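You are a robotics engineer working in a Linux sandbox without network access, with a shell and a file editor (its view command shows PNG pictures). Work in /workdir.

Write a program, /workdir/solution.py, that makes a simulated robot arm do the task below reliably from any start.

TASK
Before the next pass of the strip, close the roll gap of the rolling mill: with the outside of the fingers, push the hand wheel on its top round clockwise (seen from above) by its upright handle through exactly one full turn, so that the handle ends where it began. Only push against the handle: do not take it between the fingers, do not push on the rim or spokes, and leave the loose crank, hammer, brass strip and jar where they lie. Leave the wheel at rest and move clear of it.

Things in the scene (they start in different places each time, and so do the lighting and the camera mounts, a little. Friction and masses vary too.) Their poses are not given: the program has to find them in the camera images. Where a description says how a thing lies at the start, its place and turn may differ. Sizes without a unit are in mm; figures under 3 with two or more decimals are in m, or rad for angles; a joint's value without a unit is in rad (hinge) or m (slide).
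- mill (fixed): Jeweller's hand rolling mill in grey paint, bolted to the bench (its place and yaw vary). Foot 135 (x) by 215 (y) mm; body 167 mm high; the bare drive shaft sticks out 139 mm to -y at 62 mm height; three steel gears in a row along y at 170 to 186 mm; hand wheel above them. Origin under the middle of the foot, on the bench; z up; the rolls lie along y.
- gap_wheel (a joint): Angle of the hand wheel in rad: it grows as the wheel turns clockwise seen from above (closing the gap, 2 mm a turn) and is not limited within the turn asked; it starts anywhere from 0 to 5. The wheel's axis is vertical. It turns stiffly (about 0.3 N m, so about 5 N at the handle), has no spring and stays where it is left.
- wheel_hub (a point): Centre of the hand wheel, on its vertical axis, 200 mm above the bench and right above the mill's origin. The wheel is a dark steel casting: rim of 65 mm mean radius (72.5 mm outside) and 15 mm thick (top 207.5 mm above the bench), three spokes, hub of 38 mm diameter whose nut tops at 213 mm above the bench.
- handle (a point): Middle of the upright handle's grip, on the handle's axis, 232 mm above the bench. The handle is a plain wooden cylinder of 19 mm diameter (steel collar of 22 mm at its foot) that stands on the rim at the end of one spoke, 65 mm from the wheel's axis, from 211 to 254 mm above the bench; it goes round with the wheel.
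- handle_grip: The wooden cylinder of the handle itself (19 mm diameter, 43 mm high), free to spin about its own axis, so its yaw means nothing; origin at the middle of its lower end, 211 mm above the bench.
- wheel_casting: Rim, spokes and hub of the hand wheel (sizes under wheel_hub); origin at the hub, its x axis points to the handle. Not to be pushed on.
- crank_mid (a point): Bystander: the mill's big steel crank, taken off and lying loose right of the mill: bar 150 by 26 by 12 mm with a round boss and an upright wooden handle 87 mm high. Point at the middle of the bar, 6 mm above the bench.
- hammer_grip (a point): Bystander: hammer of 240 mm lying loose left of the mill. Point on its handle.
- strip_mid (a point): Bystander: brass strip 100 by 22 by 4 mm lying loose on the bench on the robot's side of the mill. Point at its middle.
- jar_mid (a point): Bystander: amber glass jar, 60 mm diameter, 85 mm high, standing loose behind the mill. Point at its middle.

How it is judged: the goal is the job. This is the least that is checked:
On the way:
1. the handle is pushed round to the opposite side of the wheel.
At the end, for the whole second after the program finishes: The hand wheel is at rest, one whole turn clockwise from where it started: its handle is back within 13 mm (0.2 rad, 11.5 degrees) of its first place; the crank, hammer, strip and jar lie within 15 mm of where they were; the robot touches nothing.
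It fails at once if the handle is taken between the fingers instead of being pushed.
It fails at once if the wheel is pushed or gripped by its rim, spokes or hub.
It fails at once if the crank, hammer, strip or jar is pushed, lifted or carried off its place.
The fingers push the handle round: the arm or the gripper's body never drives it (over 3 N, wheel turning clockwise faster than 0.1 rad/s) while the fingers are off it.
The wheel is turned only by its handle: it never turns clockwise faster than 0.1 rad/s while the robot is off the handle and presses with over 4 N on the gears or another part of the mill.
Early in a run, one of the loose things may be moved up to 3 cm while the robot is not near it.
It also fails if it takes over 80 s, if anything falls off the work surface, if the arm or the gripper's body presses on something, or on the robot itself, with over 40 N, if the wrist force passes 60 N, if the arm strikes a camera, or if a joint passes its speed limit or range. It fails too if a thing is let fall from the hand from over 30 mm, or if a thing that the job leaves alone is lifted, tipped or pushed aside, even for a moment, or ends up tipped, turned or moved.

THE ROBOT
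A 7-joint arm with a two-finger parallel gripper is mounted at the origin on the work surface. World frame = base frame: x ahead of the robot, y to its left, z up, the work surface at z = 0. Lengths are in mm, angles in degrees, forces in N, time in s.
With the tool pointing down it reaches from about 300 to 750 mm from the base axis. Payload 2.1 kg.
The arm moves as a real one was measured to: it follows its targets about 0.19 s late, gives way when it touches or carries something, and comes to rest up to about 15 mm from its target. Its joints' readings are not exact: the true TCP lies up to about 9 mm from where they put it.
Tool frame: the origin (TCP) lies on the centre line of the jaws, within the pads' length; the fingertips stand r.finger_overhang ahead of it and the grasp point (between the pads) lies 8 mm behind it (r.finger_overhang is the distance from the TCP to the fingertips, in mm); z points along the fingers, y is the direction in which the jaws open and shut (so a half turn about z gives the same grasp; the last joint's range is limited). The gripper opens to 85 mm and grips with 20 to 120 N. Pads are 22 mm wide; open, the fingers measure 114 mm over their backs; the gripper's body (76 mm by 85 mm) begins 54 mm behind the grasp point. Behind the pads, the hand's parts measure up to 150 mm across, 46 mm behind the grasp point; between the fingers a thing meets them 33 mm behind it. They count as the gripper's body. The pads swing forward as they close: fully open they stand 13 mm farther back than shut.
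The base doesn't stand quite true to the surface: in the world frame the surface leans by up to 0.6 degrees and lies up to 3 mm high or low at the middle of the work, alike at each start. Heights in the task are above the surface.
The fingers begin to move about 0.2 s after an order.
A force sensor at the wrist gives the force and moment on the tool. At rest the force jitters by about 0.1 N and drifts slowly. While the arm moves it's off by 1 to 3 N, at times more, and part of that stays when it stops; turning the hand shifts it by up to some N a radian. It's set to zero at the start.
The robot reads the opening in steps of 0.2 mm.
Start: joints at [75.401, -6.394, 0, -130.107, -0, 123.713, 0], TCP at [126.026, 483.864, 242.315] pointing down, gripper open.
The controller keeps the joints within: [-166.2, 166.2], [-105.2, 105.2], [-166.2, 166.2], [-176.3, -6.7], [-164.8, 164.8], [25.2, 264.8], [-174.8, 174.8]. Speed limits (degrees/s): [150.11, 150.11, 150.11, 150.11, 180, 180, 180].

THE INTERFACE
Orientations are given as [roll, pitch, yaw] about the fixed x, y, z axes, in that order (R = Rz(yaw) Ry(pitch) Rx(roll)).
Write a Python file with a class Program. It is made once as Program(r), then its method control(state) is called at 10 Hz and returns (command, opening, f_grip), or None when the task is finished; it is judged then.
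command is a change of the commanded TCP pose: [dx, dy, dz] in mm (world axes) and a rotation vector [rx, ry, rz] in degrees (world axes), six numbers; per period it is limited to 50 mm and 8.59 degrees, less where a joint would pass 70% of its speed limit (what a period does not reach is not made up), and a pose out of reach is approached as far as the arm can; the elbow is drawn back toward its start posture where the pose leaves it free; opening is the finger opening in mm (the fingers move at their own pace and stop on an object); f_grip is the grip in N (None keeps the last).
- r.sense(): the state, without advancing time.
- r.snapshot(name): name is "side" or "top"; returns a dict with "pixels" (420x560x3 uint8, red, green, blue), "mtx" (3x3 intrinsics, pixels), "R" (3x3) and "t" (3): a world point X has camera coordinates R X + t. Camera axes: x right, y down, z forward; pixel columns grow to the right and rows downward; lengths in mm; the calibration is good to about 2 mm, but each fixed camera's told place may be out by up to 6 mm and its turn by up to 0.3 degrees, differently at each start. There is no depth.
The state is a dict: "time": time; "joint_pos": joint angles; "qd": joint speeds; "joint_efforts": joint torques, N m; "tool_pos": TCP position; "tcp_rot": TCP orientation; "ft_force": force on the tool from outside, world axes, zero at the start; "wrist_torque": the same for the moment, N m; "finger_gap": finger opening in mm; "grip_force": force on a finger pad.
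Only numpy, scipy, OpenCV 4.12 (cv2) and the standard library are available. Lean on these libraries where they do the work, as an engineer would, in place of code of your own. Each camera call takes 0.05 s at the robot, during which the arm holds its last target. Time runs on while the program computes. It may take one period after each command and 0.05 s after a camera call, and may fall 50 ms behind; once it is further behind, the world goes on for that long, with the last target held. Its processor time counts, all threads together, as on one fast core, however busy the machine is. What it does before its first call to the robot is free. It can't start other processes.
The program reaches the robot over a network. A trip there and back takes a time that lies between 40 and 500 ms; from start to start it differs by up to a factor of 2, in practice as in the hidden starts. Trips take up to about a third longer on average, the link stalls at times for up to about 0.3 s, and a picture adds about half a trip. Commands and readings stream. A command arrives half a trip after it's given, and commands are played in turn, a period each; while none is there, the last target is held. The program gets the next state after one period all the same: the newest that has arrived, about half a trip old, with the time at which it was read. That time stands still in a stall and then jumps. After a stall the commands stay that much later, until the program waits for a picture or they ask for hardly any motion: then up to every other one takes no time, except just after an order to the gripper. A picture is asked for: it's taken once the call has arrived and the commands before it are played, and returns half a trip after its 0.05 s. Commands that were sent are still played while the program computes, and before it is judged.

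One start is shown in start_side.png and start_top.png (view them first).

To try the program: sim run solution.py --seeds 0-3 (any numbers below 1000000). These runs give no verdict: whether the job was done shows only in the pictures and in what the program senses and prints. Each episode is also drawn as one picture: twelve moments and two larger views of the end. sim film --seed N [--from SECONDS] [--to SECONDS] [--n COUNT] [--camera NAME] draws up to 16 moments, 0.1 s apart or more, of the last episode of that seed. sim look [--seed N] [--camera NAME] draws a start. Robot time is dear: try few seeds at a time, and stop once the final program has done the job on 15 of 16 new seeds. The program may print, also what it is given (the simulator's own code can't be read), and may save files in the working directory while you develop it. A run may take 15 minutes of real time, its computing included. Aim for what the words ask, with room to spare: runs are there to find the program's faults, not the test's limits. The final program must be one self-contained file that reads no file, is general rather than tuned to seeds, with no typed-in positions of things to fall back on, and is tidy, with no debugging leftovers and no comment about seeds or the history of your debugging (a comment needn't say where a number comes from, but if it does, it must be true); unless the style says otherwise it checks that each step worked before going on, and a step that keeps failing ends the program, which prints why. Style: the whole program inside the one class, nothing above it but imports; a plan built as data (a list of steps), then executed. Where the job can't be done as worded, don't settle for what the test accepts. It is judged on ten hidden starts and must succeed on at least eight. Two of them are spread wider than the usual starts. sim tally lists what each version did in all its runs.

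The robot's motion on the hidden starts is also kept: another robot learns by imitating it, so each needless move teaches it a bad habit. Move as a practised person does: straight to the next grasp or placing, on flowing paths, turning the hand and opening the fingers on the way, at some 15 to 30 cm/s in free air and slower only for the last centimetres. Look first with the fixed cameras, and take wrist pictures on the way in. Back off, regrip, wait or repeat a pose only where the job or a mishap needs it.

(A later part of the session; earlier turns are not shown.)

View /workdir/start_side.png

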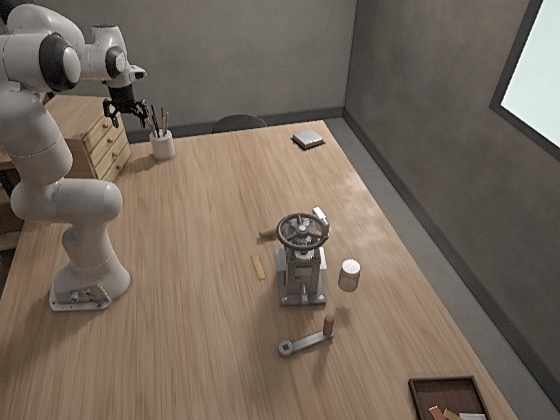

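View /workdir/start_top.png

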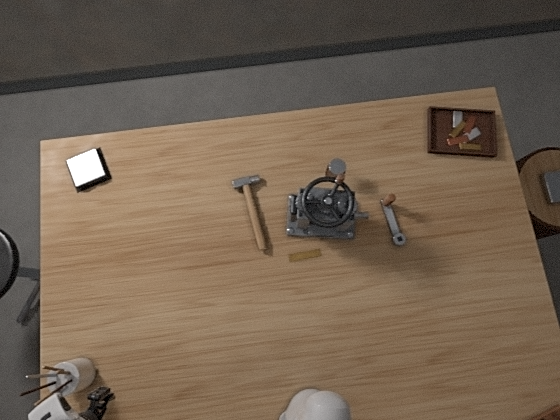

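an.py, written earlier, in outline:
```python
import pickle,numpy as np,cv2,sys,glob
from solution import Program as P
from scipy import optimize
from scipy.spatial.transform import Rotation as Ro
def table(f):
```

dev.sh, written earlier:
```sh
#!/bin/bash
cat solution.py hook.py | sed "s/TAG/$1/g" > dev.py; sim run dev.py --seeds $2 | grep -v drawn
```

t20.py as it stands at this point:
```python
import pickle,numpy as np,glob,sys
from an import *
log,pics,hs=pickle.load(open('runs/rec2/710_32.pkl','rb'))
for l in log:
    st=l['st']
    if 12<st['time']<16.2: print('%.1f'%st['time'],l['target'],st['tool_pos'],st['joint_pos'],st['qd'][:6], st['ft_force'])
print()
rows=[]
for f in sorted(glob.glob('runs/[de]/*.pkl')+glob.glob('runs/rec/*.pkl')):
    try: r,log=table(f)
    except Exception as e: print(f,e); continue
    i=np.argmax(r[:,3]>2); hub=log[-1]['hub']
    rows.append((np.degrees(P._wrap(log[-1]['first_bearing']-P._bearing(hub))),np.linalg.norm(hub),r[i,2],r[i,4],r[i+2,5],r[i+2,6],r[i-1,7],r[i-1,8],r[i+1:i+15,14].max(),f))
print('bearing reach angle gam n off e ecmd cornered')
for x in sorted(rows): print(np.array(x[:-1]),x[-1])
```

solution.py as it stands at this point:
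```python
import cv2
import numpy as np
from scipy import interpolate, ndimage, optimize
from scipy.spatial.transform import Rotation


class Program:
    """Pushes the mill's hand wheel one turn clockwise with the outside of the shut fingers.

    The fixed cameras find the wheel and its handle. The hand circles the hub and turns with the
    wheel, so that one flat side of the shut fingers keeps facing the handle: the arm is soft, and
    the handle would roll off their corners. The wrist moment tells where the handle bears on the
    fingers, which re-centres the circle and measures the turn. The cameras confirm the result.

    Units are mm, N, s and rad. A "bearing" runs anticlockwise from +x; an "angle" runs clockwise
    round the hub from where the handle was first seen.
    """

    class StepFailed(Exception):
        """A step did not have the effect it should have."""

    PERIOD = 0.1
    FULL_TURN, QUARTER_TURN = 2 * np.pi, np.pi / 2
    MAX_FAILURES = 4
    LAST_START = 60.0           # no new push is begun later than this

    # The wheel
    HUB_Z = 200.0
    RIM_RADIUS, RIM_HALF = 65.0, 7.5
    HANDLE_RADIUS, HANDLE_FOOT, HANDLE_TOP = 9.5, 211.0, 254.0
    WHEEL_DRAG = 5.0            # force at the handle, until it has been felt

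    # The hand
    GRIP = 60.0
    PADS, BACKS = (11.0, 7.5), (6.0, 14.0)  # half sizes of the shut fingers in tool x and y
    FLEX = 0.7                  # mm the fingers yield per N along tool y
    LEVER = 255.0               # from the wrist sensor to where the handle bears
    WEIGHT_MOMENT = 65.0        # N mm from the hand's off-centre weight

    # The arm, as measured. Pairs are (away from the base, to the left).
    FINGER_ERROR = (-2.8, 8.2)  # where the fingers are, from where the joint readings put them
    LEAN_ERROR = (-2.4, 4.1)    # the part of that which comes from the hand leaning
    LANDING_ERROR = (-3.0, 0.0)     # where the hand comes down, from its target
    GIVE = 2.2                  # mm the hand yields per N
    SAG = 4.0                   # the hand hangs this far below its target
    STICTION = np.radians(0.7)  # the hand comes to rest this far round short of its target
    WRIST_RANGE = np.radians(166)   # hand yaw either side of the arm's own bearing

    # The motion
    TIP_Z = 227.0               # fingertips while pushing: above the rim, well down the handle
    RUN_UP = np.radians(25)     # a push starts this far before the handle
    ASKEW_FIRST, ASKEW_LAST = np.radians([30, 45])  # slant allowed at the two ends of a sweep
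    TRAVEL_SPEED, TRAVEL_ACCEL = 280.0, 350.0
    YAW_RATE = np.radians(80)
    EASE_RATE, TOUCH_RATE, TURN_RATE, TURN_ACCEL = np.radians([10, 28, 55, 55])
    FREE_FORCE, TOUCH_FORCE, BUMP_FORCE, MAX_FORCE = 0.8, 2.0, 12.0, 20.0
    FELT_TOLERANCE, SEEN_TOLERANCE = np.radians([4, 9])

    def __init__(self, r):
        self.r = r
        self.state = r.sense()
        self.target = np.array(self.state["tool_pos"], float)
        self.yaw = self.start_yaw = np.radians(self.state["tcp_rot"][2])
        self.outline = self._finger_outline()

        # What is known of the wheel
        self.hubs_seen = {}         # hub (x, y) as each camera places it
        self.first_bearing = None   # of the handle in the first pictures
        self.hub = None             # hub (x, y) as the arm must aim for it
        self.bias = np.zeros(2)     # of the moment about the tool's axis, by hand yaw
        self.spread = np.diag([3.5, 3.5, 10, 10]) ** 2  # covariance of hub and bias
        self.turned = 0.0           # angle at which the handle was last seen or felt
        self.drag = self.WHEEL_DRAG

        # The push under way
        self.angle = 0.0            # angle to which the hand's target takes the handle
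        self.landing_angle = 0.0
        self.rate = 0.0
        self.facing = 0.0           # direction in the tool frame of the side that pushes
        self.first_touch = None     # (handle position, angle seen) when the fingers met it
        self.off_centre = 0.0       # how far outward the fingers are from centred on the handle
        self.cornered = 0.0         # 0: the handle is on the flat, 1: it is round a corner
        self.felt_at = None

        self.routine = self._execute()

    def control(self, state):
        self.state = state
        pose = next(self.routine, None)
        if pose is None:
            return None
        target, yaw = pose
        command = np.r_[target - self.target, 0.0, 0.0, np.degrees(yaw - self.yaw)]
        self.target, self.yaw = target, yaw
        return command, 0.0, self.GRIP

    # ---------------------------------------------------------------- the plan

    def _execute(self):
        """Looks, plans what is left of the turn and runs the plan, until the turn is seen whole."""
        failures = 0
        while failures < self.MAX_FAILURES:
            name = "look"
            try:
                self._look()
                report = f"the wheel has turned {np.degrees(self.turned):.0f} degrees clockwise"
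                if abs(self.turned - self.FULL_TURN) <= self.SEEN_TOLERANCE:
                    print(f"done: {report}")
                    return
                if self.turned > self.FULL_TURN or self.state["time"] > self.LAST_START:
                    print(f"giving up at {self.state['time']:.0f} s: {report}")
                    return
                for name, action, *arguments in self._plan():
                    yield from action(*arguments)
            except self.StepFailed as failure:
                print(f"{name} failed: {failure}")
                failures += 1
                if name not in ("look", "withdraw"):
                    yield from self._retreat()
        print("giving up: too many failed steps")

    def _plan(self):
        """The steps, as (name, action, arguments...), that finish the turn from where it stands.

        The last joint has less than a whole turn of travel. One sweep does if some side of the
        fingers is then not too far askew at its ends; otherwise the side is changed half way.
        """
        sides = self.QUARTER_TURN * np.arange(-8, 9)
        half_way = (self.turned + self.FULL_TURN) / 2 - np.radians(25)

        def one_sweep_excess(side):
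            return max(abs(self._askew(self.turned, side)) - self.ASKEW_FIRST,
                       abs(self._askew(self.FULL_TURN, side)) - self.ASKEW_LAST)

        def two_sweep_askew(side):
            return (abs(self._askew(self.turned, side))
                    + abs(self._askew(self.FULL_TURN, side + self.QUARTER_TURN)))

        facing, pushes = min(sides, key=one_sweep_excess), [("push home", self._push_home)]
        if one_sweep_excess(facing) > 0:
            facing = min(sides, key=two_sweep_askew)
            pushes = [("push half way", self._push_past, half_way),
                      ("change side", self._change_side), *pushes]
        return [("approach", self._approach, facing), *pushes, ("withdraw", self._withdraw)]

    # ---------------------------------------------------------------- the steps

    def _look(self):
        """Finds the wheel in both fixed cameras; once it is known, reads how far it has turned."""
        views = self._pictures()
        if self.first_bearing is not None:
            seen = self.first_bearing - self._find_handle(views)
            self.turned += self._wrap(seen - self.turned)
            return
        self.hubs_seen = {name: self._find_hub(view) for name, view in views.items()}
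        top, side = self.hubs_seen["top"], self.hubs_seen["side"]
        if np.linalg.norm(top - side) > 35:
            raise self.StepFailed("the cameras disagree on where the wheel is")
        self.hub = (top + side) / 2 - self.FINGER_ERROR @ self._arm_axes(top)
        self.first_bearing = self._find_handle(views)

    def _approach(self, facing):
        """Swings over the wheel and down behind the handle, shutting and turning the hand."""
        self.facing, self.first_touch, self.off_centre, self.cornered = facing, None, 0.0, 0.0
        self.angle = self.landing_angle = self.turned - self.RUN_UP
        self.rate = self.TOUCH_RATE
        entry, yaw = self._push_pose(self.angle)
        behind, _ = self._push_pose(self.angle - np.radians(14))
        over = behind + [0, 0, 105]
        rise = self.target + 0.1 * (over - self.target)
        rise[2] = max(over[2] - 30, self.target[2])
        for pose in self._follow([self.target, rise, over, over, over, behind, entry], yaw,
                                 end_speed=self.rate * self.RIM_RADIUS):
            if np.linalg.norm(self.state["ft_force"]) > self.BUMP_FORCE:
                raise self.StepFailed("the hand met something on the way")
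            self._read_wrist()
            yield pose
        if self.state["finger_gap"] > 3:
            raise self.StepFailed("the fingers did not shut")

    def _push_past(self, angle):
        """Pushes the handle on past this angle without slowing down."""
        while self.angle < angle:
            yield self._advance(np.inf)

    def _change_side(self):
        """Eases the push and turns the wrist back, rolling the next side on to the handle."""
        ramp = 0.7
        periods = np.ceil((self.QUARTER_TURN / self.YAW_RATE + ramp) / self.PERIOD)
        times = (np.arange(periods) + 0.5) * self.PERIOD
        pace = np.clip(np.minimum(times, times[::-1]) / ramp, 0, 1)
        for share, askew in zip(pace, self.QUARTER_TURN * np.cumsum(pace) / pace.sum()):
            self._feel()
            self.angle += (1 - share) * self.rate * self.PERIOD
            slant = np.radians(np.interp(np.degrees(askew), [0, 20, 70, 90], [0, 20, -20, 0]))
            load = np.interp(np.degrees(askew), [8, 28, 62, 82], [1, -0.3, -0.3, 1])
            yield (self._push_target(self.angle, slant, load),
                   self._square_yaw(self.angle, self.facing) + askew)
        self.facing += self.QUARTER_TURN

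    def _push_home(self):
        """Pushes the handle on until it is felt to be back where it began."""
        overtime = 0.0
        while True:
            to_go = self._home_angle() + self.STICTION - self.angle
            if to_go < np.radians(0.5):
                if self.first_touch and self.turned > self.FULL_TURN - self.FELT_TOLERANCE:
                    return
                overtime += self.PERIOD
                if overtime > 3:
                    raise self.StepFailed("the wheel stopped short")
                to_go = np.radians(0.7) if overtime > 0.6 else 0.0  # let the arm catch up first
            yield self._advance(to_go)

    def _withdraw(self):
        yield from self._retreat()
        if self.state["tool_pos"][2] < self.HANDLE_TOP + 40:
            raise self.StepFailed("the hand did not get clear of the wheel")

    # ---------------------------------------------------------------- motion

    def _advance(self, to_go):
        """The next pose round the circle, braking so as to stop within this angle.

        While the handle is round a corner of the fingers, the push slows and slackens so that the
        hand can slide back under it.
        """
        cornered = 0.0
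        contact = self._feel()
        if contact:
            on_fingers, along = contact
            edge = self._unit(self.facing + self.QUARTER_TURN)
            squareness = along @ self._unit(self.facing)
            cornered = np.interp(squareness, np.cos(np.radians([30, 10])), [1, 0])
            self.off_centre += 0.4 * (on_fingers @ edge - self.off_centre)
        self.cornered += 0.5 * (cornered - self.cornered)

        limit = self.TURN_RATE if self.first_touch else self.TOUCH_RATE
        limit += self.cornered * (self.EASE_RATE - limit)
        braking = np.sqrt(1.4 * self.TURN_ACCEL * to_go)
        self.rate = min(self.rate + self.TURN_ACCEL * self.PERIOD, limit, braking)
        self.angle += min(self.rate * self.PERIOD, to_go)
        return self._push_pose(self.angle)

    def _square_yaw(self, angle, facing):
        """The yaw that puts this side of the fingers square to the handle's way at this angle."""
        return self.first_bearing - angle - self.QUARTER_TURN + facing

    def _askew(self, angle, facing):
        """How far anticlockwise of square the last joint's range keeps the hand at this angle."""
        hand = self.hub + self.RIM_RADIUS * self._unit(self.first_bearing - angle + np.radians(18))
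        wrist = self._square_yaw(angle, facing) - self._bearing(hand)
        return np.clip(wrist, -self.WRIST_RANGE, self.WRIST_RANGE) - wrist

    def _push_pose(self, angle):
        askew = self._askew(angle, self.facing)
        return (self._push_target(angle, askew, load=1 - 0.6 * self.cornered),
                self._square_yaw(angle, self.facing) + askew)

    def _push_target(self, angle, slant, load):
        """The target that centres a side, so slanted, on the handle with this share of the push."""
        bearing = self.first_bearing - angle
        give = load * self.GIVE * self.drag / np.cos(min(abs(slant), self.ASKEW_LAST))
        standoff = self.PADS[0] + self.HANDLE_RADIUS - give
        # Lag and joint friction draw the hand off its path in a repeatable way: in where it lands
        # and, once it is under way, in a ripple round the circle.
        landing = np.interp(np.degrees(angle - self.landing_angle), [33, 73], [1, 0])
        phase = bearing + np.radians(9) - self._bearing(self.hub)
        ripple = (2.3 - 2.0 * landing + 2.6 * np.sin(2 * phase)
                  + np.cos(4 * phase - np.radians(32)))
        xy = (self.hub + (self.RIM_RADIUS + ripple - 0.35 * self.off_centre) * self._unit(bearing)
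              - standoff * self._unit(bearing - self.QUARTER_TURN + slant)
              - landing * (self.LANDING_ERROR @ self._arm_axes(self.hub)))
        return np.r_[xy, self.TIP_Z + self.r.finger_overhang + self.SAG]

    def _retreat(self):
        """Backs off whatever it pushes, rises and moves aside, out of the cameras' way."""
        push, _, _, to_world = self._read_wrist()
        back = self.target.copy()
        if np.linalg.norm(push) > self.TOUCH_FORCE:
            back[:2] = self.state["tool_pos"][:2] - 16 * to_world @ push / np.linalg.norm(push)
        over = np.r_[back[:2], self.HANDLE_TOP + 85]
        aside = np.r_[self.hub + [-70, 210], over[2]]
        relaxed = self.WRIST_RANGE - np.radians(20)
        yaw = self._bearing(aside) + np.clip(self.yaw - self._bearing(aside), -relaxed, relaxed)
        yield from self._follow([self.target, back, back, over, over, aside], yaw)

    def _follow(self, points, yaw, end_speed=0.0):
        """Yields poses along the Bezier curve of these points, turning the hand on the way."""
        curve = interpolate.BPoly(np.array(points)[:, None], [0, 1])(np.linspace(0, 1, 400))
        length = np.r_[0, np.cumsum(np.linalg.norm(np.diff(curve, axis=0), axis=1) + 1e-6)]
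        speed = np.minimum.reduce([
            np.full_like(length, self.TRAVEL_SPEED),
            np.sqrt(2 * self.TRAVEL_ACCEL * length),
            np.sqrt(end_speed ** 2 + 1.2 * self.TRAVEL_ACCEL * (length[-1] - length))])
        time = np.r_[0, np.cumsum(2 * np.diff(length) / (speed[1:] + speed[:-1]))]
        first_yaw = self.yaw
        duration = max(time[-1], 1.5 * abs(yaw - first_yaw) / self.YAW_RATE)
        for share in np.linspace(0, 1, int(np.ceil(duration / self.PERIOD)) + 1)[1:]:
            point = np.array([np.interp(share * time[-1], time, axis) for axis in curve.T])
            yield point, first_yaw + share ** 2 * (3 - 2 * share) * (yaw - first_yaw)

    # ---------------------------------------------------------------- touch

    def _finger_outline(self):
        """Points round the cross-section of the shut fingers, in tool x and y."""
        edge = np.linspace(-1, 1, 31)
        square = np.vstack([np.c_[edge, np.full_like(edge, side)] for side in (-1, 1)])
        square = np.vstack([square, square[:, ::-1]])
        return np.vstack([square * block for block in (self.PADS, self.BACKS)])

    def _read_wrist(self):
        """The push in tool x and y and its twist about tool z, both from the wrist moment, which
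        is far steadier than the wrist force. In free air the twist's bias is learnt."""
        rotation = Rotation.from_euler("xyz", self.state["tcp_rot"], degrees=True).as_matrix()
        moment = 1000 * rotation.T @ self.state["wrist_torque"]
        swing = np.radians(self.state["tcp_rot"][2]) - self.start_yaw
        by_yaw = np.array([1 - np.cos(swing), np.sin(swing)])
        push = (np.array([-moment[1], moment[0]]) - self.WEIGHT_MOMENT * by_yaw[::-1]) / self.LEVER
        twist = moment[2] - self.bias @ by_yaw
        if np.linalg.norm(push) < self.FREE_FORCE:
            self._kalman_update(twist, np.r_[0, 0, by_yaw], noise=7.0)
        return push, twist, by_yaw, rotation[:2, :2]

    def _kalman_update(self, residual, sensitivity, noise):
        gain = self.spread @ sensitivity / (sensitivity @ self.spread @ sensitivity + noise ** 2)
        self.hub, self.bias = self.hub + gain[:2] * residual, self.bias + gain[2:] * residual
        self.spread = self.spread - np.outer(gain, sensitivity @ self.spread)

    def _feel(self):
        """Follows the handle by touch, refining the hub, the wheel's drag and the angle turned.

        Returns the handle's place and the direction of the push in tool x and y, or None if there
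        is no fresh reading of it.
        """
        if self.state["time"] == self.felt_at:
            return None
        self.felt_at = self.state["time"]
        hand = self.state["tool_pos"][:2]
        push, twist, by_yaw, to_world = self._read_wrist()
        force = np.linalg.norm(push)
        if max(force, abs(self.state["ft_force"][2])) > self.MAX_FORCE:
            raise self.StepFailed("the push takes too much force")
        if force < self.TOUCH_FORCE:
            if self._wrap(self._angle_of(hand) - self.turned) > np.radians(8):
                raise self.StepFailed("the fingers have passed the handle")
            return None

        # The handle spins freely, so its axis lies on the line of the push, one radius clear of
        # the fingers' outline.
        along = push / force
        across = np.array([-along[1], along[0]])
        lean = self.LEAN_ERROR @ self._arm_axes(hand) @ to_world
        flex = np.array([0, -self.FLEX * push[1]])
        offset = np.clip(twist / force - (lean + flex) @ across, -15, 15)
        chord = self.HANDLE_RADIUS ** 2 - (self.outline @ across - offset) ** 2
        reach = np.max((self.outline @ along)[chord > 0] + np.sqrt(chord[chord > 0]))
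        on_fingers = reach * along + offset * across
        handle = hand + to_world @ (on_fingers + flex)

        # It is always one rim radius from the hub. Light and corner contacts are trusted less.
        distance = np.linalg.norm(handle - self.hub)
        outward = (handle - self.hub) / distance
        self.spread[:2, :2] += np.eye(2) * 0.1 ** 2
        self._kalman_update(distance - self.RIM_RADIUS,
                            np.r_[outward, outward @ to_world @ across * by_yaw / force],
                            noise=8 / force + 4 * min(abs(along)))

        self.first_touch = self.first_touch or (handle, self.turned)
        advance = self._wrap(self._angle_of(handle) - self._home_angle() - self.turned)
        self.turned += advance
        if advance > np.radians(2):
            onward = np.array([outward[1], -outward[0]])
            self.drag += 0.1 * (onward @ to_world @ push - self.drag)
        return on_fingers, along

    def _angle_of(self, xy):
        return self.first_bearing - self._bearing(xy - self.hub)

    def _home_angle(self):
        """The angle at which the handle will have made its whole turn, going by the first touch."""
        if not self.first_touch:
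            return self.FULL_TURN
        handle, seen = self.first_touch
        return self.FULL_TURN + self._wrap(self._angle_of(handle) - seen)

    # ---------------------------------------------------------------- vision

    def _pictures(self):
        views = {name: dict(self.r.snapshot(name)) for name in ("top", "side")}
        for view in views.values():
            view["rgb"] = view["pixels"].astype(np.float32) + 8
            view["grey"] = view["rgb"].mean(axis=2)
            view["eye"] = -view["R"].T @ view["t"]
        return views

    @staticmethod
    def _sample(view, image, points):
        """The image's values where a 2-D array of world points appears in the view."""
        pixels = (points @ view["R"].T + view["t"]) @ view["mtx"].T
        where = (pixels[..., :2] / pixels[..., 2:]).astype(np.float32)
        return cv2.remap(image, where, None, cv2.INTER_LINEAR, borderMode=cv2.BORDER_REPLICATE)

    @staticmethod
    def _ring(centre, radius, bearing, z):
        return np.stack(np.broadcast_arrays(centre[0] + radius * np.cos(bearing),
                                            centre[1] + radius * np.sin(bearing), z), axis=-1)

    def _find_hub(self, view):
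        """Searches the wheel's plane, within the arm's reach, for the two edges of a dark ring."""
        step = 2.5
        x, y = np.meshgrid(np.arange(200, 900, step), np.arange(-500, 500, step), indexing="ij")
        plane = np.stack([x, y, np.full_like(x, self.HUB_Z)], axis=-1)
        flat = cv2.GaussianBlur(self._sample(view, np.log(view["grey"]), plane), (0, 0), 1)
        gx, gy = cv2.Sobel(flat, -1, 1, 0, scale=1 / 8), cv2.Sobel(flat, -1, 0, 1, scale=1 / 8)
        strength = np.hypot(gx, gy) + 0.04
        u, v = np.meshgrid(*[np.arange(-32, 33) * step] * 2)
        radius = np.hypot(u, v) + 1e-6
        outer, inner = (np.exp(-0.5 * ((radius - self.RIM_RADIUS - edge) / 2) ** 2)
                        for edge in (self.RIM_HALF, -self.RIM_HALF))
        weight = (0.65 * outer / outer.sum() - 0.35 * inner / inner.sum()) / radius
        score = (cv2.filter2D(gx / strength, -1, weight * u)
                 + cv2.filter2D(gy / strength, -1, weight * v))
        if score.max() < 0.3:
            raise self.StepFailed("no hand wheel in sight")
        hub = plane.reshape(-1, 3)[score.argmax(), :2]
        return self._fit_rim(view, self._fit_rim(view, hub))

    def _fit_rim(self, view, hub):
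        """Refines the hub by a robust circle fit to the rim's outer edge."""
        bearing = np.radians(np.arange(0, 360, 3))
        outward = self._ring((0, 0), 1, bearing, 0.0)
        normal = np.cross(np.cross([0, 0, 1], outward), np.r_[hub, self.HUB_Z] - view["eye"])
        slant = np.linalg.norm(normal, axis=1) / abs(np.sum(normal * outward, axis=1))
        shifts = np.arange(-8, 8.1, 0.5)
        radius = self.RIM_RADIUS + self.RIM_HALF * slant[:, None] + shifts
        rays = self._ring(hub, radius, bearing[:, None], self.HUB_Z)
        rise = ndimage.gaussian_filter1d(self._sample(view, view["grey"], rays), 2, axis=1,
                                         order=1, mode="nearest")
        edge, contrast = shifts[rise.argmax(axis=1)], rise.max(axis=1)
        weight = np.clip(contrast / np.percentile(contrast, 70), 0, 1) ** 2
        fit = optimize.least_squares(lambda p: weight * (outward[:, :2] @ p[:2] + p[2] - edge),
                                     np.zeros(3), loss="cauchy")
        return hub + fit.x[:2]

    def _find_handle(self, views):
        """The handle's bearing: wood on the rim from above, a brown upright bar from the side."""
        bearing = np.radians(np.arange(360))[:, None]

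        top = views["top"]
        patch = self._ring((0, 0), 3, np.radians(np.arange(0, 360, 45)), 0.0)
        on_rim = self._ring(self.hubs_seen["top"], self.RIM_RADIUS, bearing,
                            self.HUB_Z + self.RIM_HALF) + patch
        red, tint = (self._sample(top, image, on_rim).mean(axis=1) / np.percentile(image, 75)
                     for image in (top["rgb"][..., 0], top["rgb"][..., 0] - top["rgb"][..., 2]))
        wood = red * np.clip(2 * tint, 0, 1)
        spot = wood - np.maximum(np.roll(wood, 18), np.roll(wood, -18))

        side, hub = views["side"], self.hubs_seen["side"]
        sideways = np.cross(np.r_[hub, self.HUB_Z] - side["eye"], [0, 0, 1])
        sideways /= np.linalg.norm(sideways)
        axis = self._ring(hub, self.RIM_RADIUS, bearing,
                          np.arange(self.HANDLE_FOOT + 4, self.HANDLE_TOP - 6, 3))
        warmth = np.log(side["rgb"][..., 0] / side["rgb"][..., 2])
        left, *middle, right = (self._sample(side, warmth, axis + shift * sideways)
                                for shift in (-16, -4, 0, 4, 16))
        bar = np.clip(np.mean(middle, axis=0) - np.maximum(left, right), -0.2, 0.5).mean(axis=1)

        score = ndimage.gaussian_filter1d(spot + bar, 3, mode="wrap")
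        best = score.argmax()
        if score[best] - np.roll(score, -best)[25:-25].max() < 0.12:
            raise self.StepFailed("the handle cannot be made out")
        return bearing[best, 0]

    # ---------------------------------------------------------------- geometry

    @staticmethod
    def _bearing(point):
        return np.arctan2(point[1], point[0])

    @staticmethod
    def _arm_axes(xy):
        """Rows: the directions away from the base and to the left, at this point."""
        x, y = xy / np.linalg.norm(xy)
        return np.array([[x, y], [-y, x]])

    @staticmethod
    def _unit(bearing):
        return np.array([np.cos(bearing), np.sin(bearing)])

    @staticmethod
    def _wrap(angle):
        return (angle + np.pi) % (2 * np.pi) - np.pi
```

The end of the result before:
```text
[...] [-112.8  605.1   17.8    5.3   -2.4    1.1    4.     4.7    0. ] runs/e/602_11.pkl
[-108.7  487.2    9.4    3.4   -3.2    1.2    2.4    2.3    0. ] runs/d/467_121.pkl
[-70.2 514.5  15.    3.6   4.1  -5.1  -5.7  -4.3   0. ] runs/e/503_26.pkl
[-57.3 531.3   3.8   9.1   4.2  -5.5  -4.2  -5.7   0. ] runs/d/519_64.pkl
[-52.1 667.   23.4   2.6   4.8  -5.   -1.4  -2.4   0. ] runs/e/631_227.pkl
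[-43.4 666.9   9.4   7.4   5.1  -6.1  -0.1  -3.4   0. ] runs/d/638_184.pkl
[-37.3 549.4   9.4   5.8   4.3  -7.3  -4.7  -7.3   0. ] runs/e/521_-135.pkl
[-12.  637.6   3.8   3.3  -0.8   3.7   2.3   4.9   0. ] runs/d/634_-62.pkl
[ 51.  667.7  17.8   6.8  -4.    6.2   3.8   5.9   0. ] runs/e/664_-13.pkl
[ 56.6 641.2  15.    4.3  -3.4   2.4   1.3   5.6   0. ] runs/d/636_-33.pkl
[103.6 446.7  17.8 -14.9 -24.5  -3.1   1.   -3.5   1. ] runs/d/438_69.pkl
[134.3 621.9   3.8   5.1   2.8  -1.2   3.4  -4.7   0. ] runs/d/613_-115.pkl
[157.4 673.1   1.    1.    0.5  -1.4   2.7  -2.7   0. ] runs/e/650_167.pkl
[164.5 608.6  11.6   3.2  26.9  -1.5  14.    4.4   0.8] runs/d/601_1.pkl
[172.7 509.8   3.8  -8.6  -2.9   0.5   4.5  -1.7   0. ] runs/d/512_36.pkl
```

```bash
cd /workdir && cat > t21.py <<'E'
import pickle,numpy as np,glob,sys,cv2
from an import *
from scipy import optimize
def series(f):
    log,pics,hs=pickle.load(open(f,'rb'))
    t=np.array([l['st']['time'] for l in log]); tg=np.array([l['target'] for l in log]); p=np.array([l['st']['tool_pos'] for l in log]); yaw=np.array([l['yaw'] for l in log]); my=np.unwrap(np.radians([l['st']['tcp_rot'][2] for l in log]))
    return log,t,tg,p,yaw,my
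if __name__=='__main__':
  T=[]
  fs=sorted(glob.glob('runs/e/*.pkl'))[1:]+['runs/rec2/710_32.pkl']
  for f in fs:
    log,t,tg,p,yaw,my=series(f); n=len(t); k=np.arange(n)
    ph=np.array([l['ph'] for l in log]); sel=k<np.argmax(ph=='out')
    # delay from yaw
    best=min((np.std((np.interp(k-d,k,yaw)-my)[sel]),d) for d in np.arange(1,9,.1)); d=best[1]
    td=np.stack([np.interp(k-d,k,tg[:,i]) for i in range(3)],1)
    hub=log[-1]['hub']; A=P._arm_axes(hub); o=(p-td)[:,:2]@A.T
    F=np.array([l['st']['ft_force'][:2] for l in log])@A.T
    v=np.gradient(td[:,:2],axis=0)@A.T*10
    im=np.full((300,640,3),255,'u1'); x=(k-20)*4
    for g in range(-30,31,10): cv2.line(im,(0,150-g*5),(640,150-g*5),(225,225,225) if g else (150,150,150))
    for val,col in((o[:,0],(0,0,255)),(o[:,1],(0,160,0)),(F[:,0],(180,180,255)),(F[:,1],(150,220,150)),(-v[:,0]/4,(255,0,0)),(np.degrees(np.interp(k-d,k,yaw)-my),(0,0,0))):
        cv2.polylines(im,[np.c_[x,150-val*5].astype('i4')],False,col,1,cv2.LINE_AA)
    i=np.argmax(ph=='push'); cv2.line(im,(int(x[i]+4*d),0),(int(x[i]+4*d),300),(0,200,200))
    cv2.putText(im,f+' d %.1f reach %.0f'%(d,np.linalg.norm(hub)),(5,15),0,.5,(0,0,0)); T.append(im)
  while len(T)%3: T.append(T[0]*0)
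  cv2.imwrite('m.png',np.vstack([np.hstack(T[i:i+3]) for i in range(0,len(T),3)]))
E
python3 t21.py
```

View /workdir/m.png

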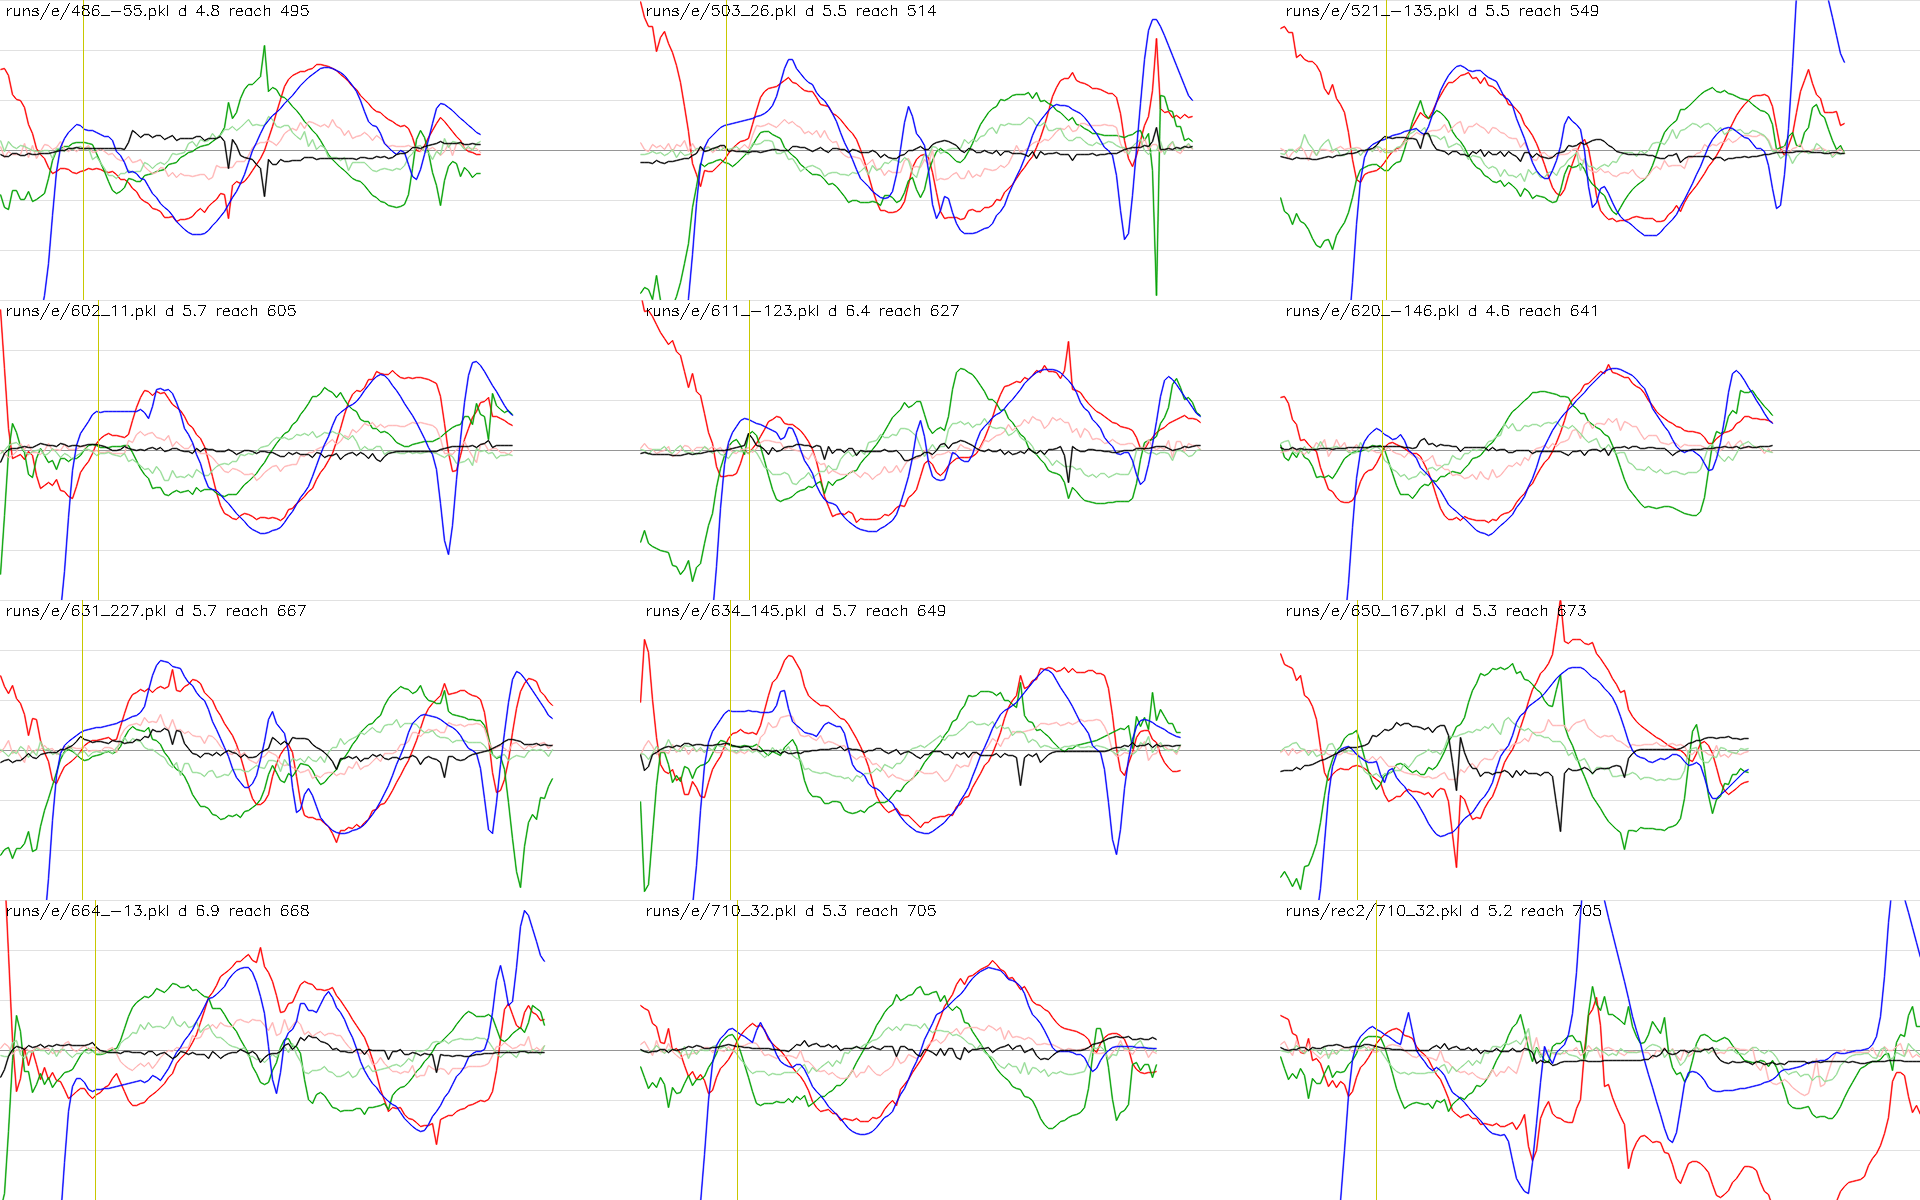

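```bash
cd /workdir && cat > t22.py <<'E'
import pickle,numpy as np
np.set_printoptions(precision=1,suppress=True,linewidth=200)
for f,a,b in(('runs/rec2/710_32.pkl',7.9,10.2),('runs/e/710_32.pkl',8.0,10.6)):
  log,pics,hs=pickle.load(open(f,'rb'));print(f)
  for l in log:
    st=l['st']
    if a<st['time']<b: print('%.1f'%st['time'],'%.0f %.0f'%(np.linalg.norm(l['target'][:2]),np.linalg.norm(st['tool_pos'][:2])),l['target'],st['tool_pos'],st['joint_pos'],st['qd'][[1,3]],st['tcp_rot'])
E
python3 t22.py; sim look --help 2>&1 | head -20; time sim look --seed 100 --camera top; ls *.pkl pics | head -50
```

```text
runs/rec2/710_32.pkl
7.9 747 692 [741.1  94.9 242. ] [686.5  90.  234.9] [ 15.5  28.7 -10.3 -83.4   5.4 110.5 -79.5] [14.6 22.6] [-178.9    0.2   83.9]
8.0 758 699 [752.1  96.3 242. ] [692.6  91.7 234.9] [ 15.5  30.  -10.5 -81.3   5.7 109.7 -74.5] [15.2 23.4] [-178.8    0.2   78.9]
8.1 769 706 [763.   95.6 242. ] [699.4  92.8 234.9] [ 15.5  31.6 -10.8 -78.9   6.2 108.8 -69.2] [15.5 24.2] [-178.8    0.2   73.4]
8.2 781 713 [774.9  94.1 242. ] [706.4  93.8 234.9] [ 15.5  33.2 -11.1 -76.3   6.6 107.7 -63.8] [17.5 27.9] [-178.8    0.3   67.9]
8.3 791 721 [786.2  90.3 242. ] [714.7  96.2 234.8] [ 15.5  35.3 -11.3 -72.9   7.1 106.3 -57.8] [22.3 36.3] [-178.8    0.4   61.9]
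8.4 796 730 [792.   82.5 242. ] [723.   99.2 234.8] [ 15.3  37.6 -11.4 -69.2   7.6 104.7 -52.7] [27.4 45.2] [-178.7    0.5   56.9]
8.5 801 742 [797.3  73.9 242. ] [734.9 102.6 235. ] [ 14.9  40.7 -11.4 -64.    8.1 102.8 -47.1] [34.3 58.8] [-178.8    0.4   51.4]
8.6 799 754 [796.3  70.8 242. ] [747.7  99.1 235.1] [ 14.1  44.8 -11.6 -57.    8.5  99.8 -41.2] [41.1 67.2] [-179.     0.9   45.4]
8.7 799 759 [795.8  68.4 242. ] [753.3  93.9 225.6] [ 12.9  49.3 -11.6 -50.3   9.1  96.1 -36.3] [48.2 67.5] [-178.2    2.1   40.1]
8.8 801 767 [798.4  61.7 242. ] [761.9  88.  214.6] [ 11.6  53.9 -11.3 -43.7   9.1  93.7 -31.3] [42.1 64.9] [-178.4    2.8   35.1]
8.9 801 775 [798.4  61.7 243.6] [770.8  83.8 214.4] [ 10.7  56.3 -11.1 -39.5   9.1  92.9 -28.2] [30.2 59.3] [-179.1    2.1   31.8]
9.0 801 786 [798.3  61.8 248.5] [782.6  74.4 225.1] [  9.4  58.2 -10.9 -34.9   9.1  92.4 -22.5] [-1.   8.7] [180.    0.2  25.7]
9.1 800 788 [798.   62.1 256.7] [785.   68.9 231.6] [  8.9  57.9 -10.9 -34.5   9.1  92.4 -19.6] [-2.6  1.1] [179.8  -0.4  22.4]
9.2 800 788 [797.2  62.9 268.1] [785.7  65.9 235. ] [  8.7  58.  -10.9 -34.    9.1  92.2 -17.2] [2.  8.7] [179.7  -0.6  19.8]
9.3 798 788 [795.1  65.1 282.5] [785.2  63.3 238.2] [  8.4  58.3 -10.8 -33.    9.1  91.3 -15.6] [ 3.9 11.9] [179.8  -0.6  18. ]
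9.4 793 787 [790.3  70.2 299. ] [784.9  62.4 240.5] [  8.1  58.6 -10.7 -31.9   9.1  90.7 -14.9] [ 4.1 12.1] [179.8  -0.5  17.4]
9.5 785 787 [780.7  80.4 314.8] [784.5  62.6 243.5] [  7.9  58.9 -10.5 -30.9   9.1  90.  -14.5] [1.9 9.4] [179.9  -0.6  17. ]
9.6 772 786 [765.8  96.1 326.1] [783.7  63.5 250.4] [  7.8  59.  -10.  -29.8   8.6  89.2 -14.1] [ 0.1 10.4] [179.9  -0.8  16.9]
9.7 757 786 [748.3 114.7 332.5] [782.9  64.8 258.5] [  7.6  58.9  -9.6 -28.7   8.2  88.3 -13.8] [-1.3 11.3] [179.7  -1.   16.9]
9.8 743 784 [731.6 132.3 335.7] [780.9  67.  268.4] [  7.6  58.6  -9.2 -27.8   7.8  87.3 -13.5] [-5.8  8.4] [179.7  -1.2  16.8]
9.9 731 783 [716.2 148.7 337.3] [779.5  70.5 281.4] [  7.8  57.5  -8.9 -27.9   7.7  86.9 -13.2] [-19.3 -13.2] [179.8  -1.7  16.8]
10.0 721 777 [702.  163.7 338.2] [772.6  79.7 301.7] [  8.8  53.6  -8.9 -32.1   7.5  87.4 -12.4] [-41.9 -50.4] [179.8  -2.1  16.6]
10.1 712 774 [689.2 177.2 338.6] [768.7  91.  317.4] [ 10.   50.2  -8.7 -36.    7.   88.8 -11.6] [-48.6 -53.8] [179.7  -2.9  16.5]
runs/e/710_32.pkl
8.0 744 696 [739.5  85.  242. ] [690.4  91.  236.1] [ 15.5  29.4 -10.4 -82.1   5.6 110.  -76.4] [15. 23.] [-178.9    0.1   80.8]
8.1 749 703 [744.8  80.9 242. ] [697.1  92.3 236.1] [ 15.5  30.9 -10.7 -79.8   6.  109.1 -71.1] [15.3 23.9] [-178.9    0.2   75.4]
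8.2 754 710 [750.4  77.2 242. ] [704.   93.  236.2] [ 15.5  32.5 -11.  -77.3   6.5 108.1 -65.7] [15.6 24.7] [-178.9    0.2   69.9]
8.3 759 717 [755.5  72.8 242. ] [711.3  93.2 236.1] [ 15.5  34.2 -11.4 -74.6   6.9 107.1 -60. ] [15.8 25.3] [-179.     0.3   63.9]
8.4 763 723 [760.4  68.  242. ] [717.5  92.8 236.1] [ 15.4  35.6 -11.6 -72.3   7.3 106.2 -55.2] [16.  25.7] [-179.     0.4   58.9]
8.5 766 730 [763.9  62.3 242. ] [724.1  91.5 236.1] [ 15.1  37.2 -11.8 -69.8   7.7 105.2 -50. ] [15.7 25.3] [-179.1    0.4   53.5]
8.6 770 737 [767.5  56.5 242. ] [731.1  89.2 236.1] [ 14.6  38.9 -11.9 -67.    8.1 104.2 -44.4] [15.6 25.9] [-179.1    0.4   47.5]
8.7 772 743 [770.2  50.4 242. ] [737.5  86.4 236.1] [ 14.1  40.5 -12.  -64.4   8.5 103.2 -39.2] [15.9 26.2] [-179.1    0.4   42. ]
8.8 773 748 [772.1  44.  242. ] [743.6  82.8 236.1] [ 13.5  42.  -12.  -61.8   8.8 102.2 -34. ] [15.6 26.4] [-179.1    0.4   36.5]
8.9 774 752 [773.3  37.4 242. ] [747.5  80.1 236.1] [ 13.1  43.1 -12.1 -60.    9.  101.6 -30.6] [14.7 25.2] [-179.1    0.3   32.9]
9.0 775 758 [774.1  30.8 242. ] [754.5  73.7 236. ] [ 12.2  45.  -12.1 -56.8   9.4 100.4 -23.8] [13.8 23.5] [-179.1    0.3   25.5]
9.1 774 762 [773.4  24.3 242. ] [759.2  68.3 236. ] [ 11.5  46.3 -12.2 -54.5   9.6  99.5 -18.7] [12.6 21.6] [-179.2    0.3   20. ]
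9.2 772 766 [772.3  17.9 242. ] [763.1  62.9 236. ] [ 10.9  47.4 -12.2 -52.7   9.8  98.9 -14. ] [10.9 18.4] [-179.2    0.2   15. ]
9.3 771 769 [770.7  11.7 242. ] [766.7  56.8 236. ] [ 10.3  48.3 -12.2 -51.1   9.9  98.4  -8.9] [ 8.2 14.3] [-179.3    0.1    9.5]
9.4 768 771 [767.9   6.  242. ] [769.1  51.5 236. ] [  9.8  49.  -12.2 -50.   10.   98.1  -4.7] [ 6.3 11. ] [-179.3    0.     5. ]
9.5 765 773 [765.    0.6 242. ] [771.4  45.5 235.9] [  9.3  49.4 -12.3 -49.3  10.   98.   -0.1] [3.4 5.2] [-179.4   -0.1   -0.1]
9.6 762 773 [762.2  -5.  242. ] [772.5  37.3 236. ] [  8.7  49.6 -12.4 -49.   10.1  98.    6.1] [ 0.  -0.1] [-179.4   -0.1   -6.9]
9.7 759 773 [758.7 -10.  242. ] [772.8  30.9 236.1] [  8.4  49.6 -12.5 -49.   10.1  98.   11.1] [-0.  -0.3] [-179.5   -0.1  -12.3]
9.8 755 773 [755.2 -15.1 242. ] [772.9  25.2 235.9] [  8.1  49.6 -12.7 -49.1  10.1  98.   15.7] [ 0.  -0.5] [-179.6   -0.1  -17.3]
9.9 751 773 [751.1 -19.6 242. ] [772.7  19.5 235.8] [  7.8  49.5 -13.  -49.2  10.1  98.   20.3] [-1.3 -2.7] [-179.8   -0.1  -22.3]
10.0 747 772 [746.9 -24.3 242. ] [772.1  12.2 235.8] [  7.6  49.1 -13.3 -50.   10.1  98.4  26.5] [ -5.7 -10.5] [-179.9   -0.2  -29.2]
10.1 743 771 [742.4 -29.2 242. ] [771.3   7.8 235.8] [  7.6  48.6 -13.5 -51.   10.1  98.9  30.3] [ -7.8 -14.1] [-180.    -0.3  -33.3]
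10.2 738 769 [737.2 -33.1 242. ] [769.3   0.5 235.9] [  7.5  47.5 -13.8 -53.   10.1  99.9  36.5] [ -9.4 -17.4] [-179.9   -0.5  -40.2]
10.3 733 767 [731.7 -36.2 242. ] [767.   -5.3 235.9] [  7.4  46.5 -14.1 -54.8  10.1 100.8  41.5] [-10.5 -18.9] [-179.8   -0.6  -45.7]
10.4 727 765 [725.8 -39.3 242. ] [765.2  -9.1 235.9] [  7.4  45.8 -14.3 -56.1  10.1 101.3  44.8] [-11.  -19.7] [-179.8   -0.6  -49.4]
10.5 721 762 [719.6 -41.6 242. ] [762.2 -14.2 235.9] [  7.4  44.7 -14.6 -57.9  10.1 102.1  49.4] [-11.5 -20.2] [-179.7   -0.7  -54.4]
usage: sim look [-h] [--seed SEED] [--camera CAMERA]

options:
  -h, --help       show this help message and exit
  --seed SEED
  --camera CAMERA
picture: /workdir/pics/look_2.png
pics:
film_17_2.png
film_20_0.png
film_20_1.png
film_20_2.png
film_23_2.png
film_23_3.png
film_23_4.png
film_29_0.png
film_29_1.png
film_29_2.png
film_29_3.png
film_29_4.png
film_29_5.png
film_35_0.png
film_35_1.png
film_35_2.png
film_35_3.png
film_35_4.png
film_35_5.png
film_44_0.png
film_44_1.png
film_44_2.png
film_44_3.png
film_44_4.png
film_44_5.png
film_44_6.png
film_44_7.png
film_44_8.png
film_53_0.png
film_53_1.png
film_53_2.png
film_53_3.png
film_53_4.png
film_53_5.png
film_53_6.png
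film_53_7.png
film_53_8.png
film_65_10.png
film_65_11.png
film_65_12.png
film_65_13.png
film_65_14.png
film_65_15.png
film_65_16.png
film_65_17.png
film_65_18.png
film_65_19.png
film_65_20.png
film_65_9.png

real	0m3.198s
user	0m0.039s
sys	0m0.000s
ls: cannot access '*.pkl': No such file or directory
```

```bash
cd /workdir && cat > t23.py <<'E'
import pickle,numpy as np,cv2,subprocess,glob,sys,os
from solution import Program as P
views=[pickle.load(open(f,'rb'))[1][0]['top'] for f in glob.glob('runs/e/*.pkl')]
from scipy.spatial.transform import Rotation as Ro
R=Ro.from_matrix([v['R'] for v in views]).mean().as_matrix(); eye=np.mean([-v['R'].T@v['t'] for v in views],0); K=np.mean([v['mtx'] for v in views],0)
p=P.__new__(P)
def est(px):
    v=dict(R=R,t=-R@eye,mtx=K,eye=eye,rgb=px.astype('f4')+8); v['grey']=v['rgb'].mean(2); return p._find_hub(v)
print('check',[ (np.linalg.norm(est(v['pixels'])).round(), np.linalg.norm(p._find_hub(dict(v,eye=-v['R'].T@v['t'],grey=v['pixels'].mean(2).astype('f4')+8))).round()) for v in views])
out=[]
for s in range(100,220):
    f=subprocess.run(['sim','look','--seed',str(s),'--camera','top'],capture_output=True,text=True).stdout.split()[-1]
    im=cv2.imread(f)[:,:,::-1]
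    if im.shape[:2]!=(420,560): im=cv2.resize(im,(560,420),interpolation=cv2.INTER_AREA)
    try: h=est(im); out.append((np.linalg.norm(h).round(),s,*h.round()))
    except Exception as e: print(s,e)
    os.remove(f)
o=np.array(sorted(out)); np.set_printoptions(suppress=True); print(o[:6],o[-14:],o[:,2:].min(0),o[:,2:].max(0),sep='\n')
E
python3 t23.py
```

```text
check [(np.float64(633.0), np.float64(651.0)), (np.float64(666.0), np.float64(671.0)), (np.float64(607.0), np.float64(603.0)), (np.float64(503.0), np.float64(504.0)), (np.float64(547.0), np.float64(539.0)), (np.float64(631.0), np.float64(624.0)), (np.float64(675.0), np.float64(665.0)), (np.float64(694.0), np.float64(711.0)), (np.float64(486.0), np.float64(506.0)), (np.float64(470.0), np.float64(489.0)), (np.float64(679.0), np.float64(671.0)), (np.float64(647.0), np.float64(637.0))]
[[428. 202. 428.   4.]
 [433. 157. 428.  65.]
 [453. 187. 453.  -4.]
 [463. 149. 463.  16.]
 [471. 168. 466. -74.]
 [480. 112. 480.   9.]]
[[ 660.  107.  653.   96.]
 [ 660.  219.  648. -126.]
 [ 663.  142.  661.  -46.]
 [ 667.  205.  666.   26.]
 [ 671.  153.  671.    2.]
 [ 672.  109.  671.   33.]
 [ 686.  213.  686.   17.]
 [ 687.  176.  685.  -45.]
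 [ 690.  160.  687.  -65.]
 [ 695.  191.  694.   29.]
 [ 707.  141.  684.  179.]
 [ 708.  120.  702.  -89.]
 [ 713.  101.  713.    5.]
 [ 746.  208.  730.  154.]]
[ 428. -256.]
[730. 209.]
```

```bash
cd /workdir && cat off.py; cat t15.py; cat > fk.py <<'E'
import numpy as np,pickle
from scipy.spatial.transform import Rotation as Ro
DH=[(0,333,0),(0,0,-90),(0,316,90),(82.5,0,90),(-82.5,384,-90),(0,0,90),(88,0,90)]
def fk(q,L=0):
    T=np.eye(4)
    for (a,d,al),t in zip(DH,np.radians(q)):
        al=np.radians(al);c,s,ca,sa=np.cos(t),np.sin(t),np.cos(al),np.sin(al)
        T=T@np.array([[c,-s,0,a],[s*ca,c*ca,-sa,-d*sa],[s*sa,c*sa,ca,d*ca],[0,0,0,1]])
    return T[:3,3]+L*T[:3,2],T[:3,:3]
if __name__=='__main__':
    log=pickle.load(open('runs/e/710_32.pkl','rb'))[0]
    for l in log[::30]:
        st=l['st'];p,R=fk(st['joint_pos']);print(R.T@(st['tool_pos']-p),(Ro.from_matrix(R).inv()*Ro.from_euler('xyz',st['tcp_rot'],degrees=True)).as_rotvec(degrees=True).round(2))
E
python3 fk.py
```

```text
import pickle,glob,numpy as np,time
from solution import Program
np.set_printoptions(precision=1,suppress=True,linewidth=200)
for f in sorted(glob.glob('data/g*.pkl')):
    d=pickle.load(open(f,'rb'))
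    class R:
        finger_overhang=11.
        def sense(s): return d['st']
        def snapshot(s,n): return d[n]
    p=Program(R()); p._look(); plan=p._plan()
    p.state=dict(d['st'],finger_gap=0); p._feel=lambda:None; P=[]
    for name,act,*a in plan[:-1]:
        for pos,yaw in act(*a):
            p.target,p.yaw=pos,yaw;P.append(np.r_[pos,np.degrees(yaw),np.degrees(p.angle)])
            if name!='approach': p.turned=p.angle
        if name=='approach': n=len(P);Q=np.array(P);H=p.hub+65*p._unit(p.first_bearing); low=Q[:,2]<254+11+12; p.first_touch=(H,0.)
    P=np.array(P); w=P[:,3]-np.degrees(np.arctan2(P[:,1],P[:,0]))
    print(p.hub,'%.0f'%np.degrees(p.first_bearing),len(plan),n,len(P),'clear',np.linalg.norm(Q[low,:2]-H,axis=1).min().round(),'dyaw',abs(np.diff(P[:,3])).max().round(1),'wrist',w.min().round(),w.max().round())
print(np.c_[P,np.r_[0,np.linalg.norm(np.diff(P[:,:3],axis=0),axis=1)]][60:110])
import pickle,glob,numpy as np,sys
np.set_printoptions(precision=0,suppress=True,linewidth=200)
for f in sorted(glob.glob(sys.argv[1]+'/*.pkl')):
    log,pics,hs=pickle.load(open(f,'rb')); qd=np.array([l['st']['qd'] for l in log]); q=np.array([l['st']['joint_pos'] for l in log]); i,j=np.unravel_index(abs(qd).argmax(),qd.shape); t=np.array([l['st']['time'] for l in log])
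    Z=[l['st']['tool_pos'][2] for l in log if l['ph']=='push' and l['home']!=2*np.pi]
    print(f,abs(qd).max(0),'at',round(t[i],1),log[i]['ph'],'j7 %.1f %.1f j4 %.0f'%(q[:,6].min(),q[:,6].max(),q[:,3].max()),'maxgap %.2f'%np.diff(t)[3:].max(),'tip z %.0f..%.0f'%(min(Z)-11,max(Z)-11),'end err',log[-1]['st']['tool_pos']-log[-1]['target'])
[-8.43769499e-14 -5.47640709e-13  2.69400000e+02] [ 0. -0.  0.]
[4.40092407e-13 2.93987057e-13 2.69400000e+02] [-0.  0.  0.]
[1.07469589e-13 3.96127575e-13 2.69400000e+02] [-0.  0.  0.]
[-5.37903055e-14  1.28785871e-14  2.69400000e+02] [ 0. -0.  0.]
[-3.55715457e-13  2.73170375e-13  2.69400000e+02] [-0. -0.  0.]
```

```bash
cd /workdir && python3 - <<'E'
s=open('solution.py').read()
def rep(a,b):
    global s
    assert s.count(a)==1,a
    s=s.replace(a,b)
rep("""    WRIST_RANGE = np.radians(166)   # hand yaw either side of the arm's own bearing
""","""    WRIST_RANGE = np.radians(166)   # hand yaw either side of the arm's own bearing
    REACH_CENTRE = (88.0, 64.0)     # (out, up): the upright hand reaches 719 mm from here
    EASY_REACH = 680.0          # from there, with the elbow still well bent
    MAX_ROTATION = np.radians(8.5)  # in one period
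""")
rep("""        self.outline = self._finger_outline()
""","""        self.attitude = self._attitude(self.target, self.yaw)
        self.outline = self._finger_outline()
""")
rep("""        command = np.r_[target - self.target, 0.0, 0.0, np.degrees(yaw - self.yaw)]
        self.target, self.yaw = target, yaw
""","""        rotation = (self._attitude(target, yaw) * self.attitude.inv()).as_rotvec()
        rotation /= max(1.0, np.linalg.norm(rotation) / self.MAX_ROTATION)
        command = np.r_[target - self.target, np.degrees(rotation)]
        self.target, self.yaw = target, yaw
        self.attitude = Rotation.from_rotvec(rotation) * self.attitude
""")
rep("""    def _square_yaw(self, angle, facing):
""","""    def _attitude(self, target, yaw):
        \"\"\"The hand's turn from pointing down: this yaw, and an outward tilt at long reach.\"\"\"
        reach = np.linalg.norm(np.r_[np.linalg.norm(target[:2]), target[2]] - self.REACH_CENTRE)
        tilt = max(0.0, reach - self.EASY_REACH) / 350
        _, left = self._arm_axes(target[:2])
        return Rotation.from_rotvec(-tilt * np.r_[left, 0]) * Rotation.from_euler("z", yaw)

    def _square_yaw(self, angle, facing):
""")
rep("if advance > np.radians(2):","if advance > np.radians(2) and self.cornered < 0.5:")
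open('solution.py','w').write(s)
E
awk 'length>100{print FILENAME": "FNR}' solution.py; ./dev.sh f 208,101,120,202 2>&1 || true; python3 t15.py runs/f; python3 an.py runs/f
```

```text
seed 208: ran (41.43 s)
  peaks (forces smoothed over 0.04 s; joint_speed as a share of its limit): {'wrist_N': 17.66, 'joint_speed': 0.42}
  printed:
    hub [711. 130.] steps 3 bearing 107 facing 180 askew -16..12
    push end felt 358.2 t 37.3 hub shift [-1.6 -9.4] bias [ 1. -0.] drag 4.9
    done: the wheel has turned 360 degrees clockwise
seed 101: ran (28.55 s)
  peaks (forces smoothed over 0.04 s; joint_speed as a share of its limit): {'wrist_N': 18.48, 'joint_speed': 0.42}
  printed:
    hub [697.  23.] steps 5 bearing 300 facing -90 askew 0..0
    push end felt 356.6 t 24.0 hub shift [ 4.4 -4.8] bias [-16. -19.] drag 4.9
    done: the wheel has turned 360 degrees clockwise
seed 120: ran (18.91 s)
  peaks (forces smoothed over 0.04 s; joint_speed as a share of its limit): {'wrist_N': 5.95, 'joint_speed': 0.39}
  printed:
    hub [ 692. -125.] steps 5 bearing 214 facing 0 askew 0..0
    push end felt 356.3 t 14.7 hub shift [ 6.2 -1.4] bias [-3. -1.] drag 4.9
    done: the wheel has turned 361 degrees clockwise
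seed 202: ran (17.02 s)
  peaks (forces smoothed over 0.04 s; joint_speed as a share of its limit): {'wrist_N': 5.89, 'joint_speed': 0.38}
  printed:
    hub [447.  -7.] steps 3 bearing 276 facing 0 askew -28..0
    push end felt 356.0 t 12.7 hub shift [ 1.  -9.4] bias [-3. -0.] drag 5.2
    done: the wheel has turned 362 degrees clockwise
4 run
runs/f/443_-2.pkl [22. 27. 20. 21. 14. 28. 69.] at 3.2 in j7 -160.4 163.4 j4 -126 maxgap 0.20 tip z 227..228 end err [ 12. -14.  -4.]
runs/f/693_32.pkl [36. 42. 18. 60. 16. 22. 70.] at 10.1 push j7 -148.0 152.4 j4 -62 maxgap 0.32 tip z 223..226 end err [ 15. -20.  -4.]
runs/f/695_-116.pkl [40. 45. 19. 49. 29. 23. 70.] at 10.3 push j7 -169.8 145.2 j4 -63 maxgap 0.24 tip z 225..231 end err [  6. -10.  -5.]
runs/f/699_134.pkl [27. 32. 18. 38. 14. 25. 76.] at 2.8 in j7 -168.1 164.8 j4 -60 maxgap 0.28 tip z 227..232 end err [ -3. -14.  -5.]
```

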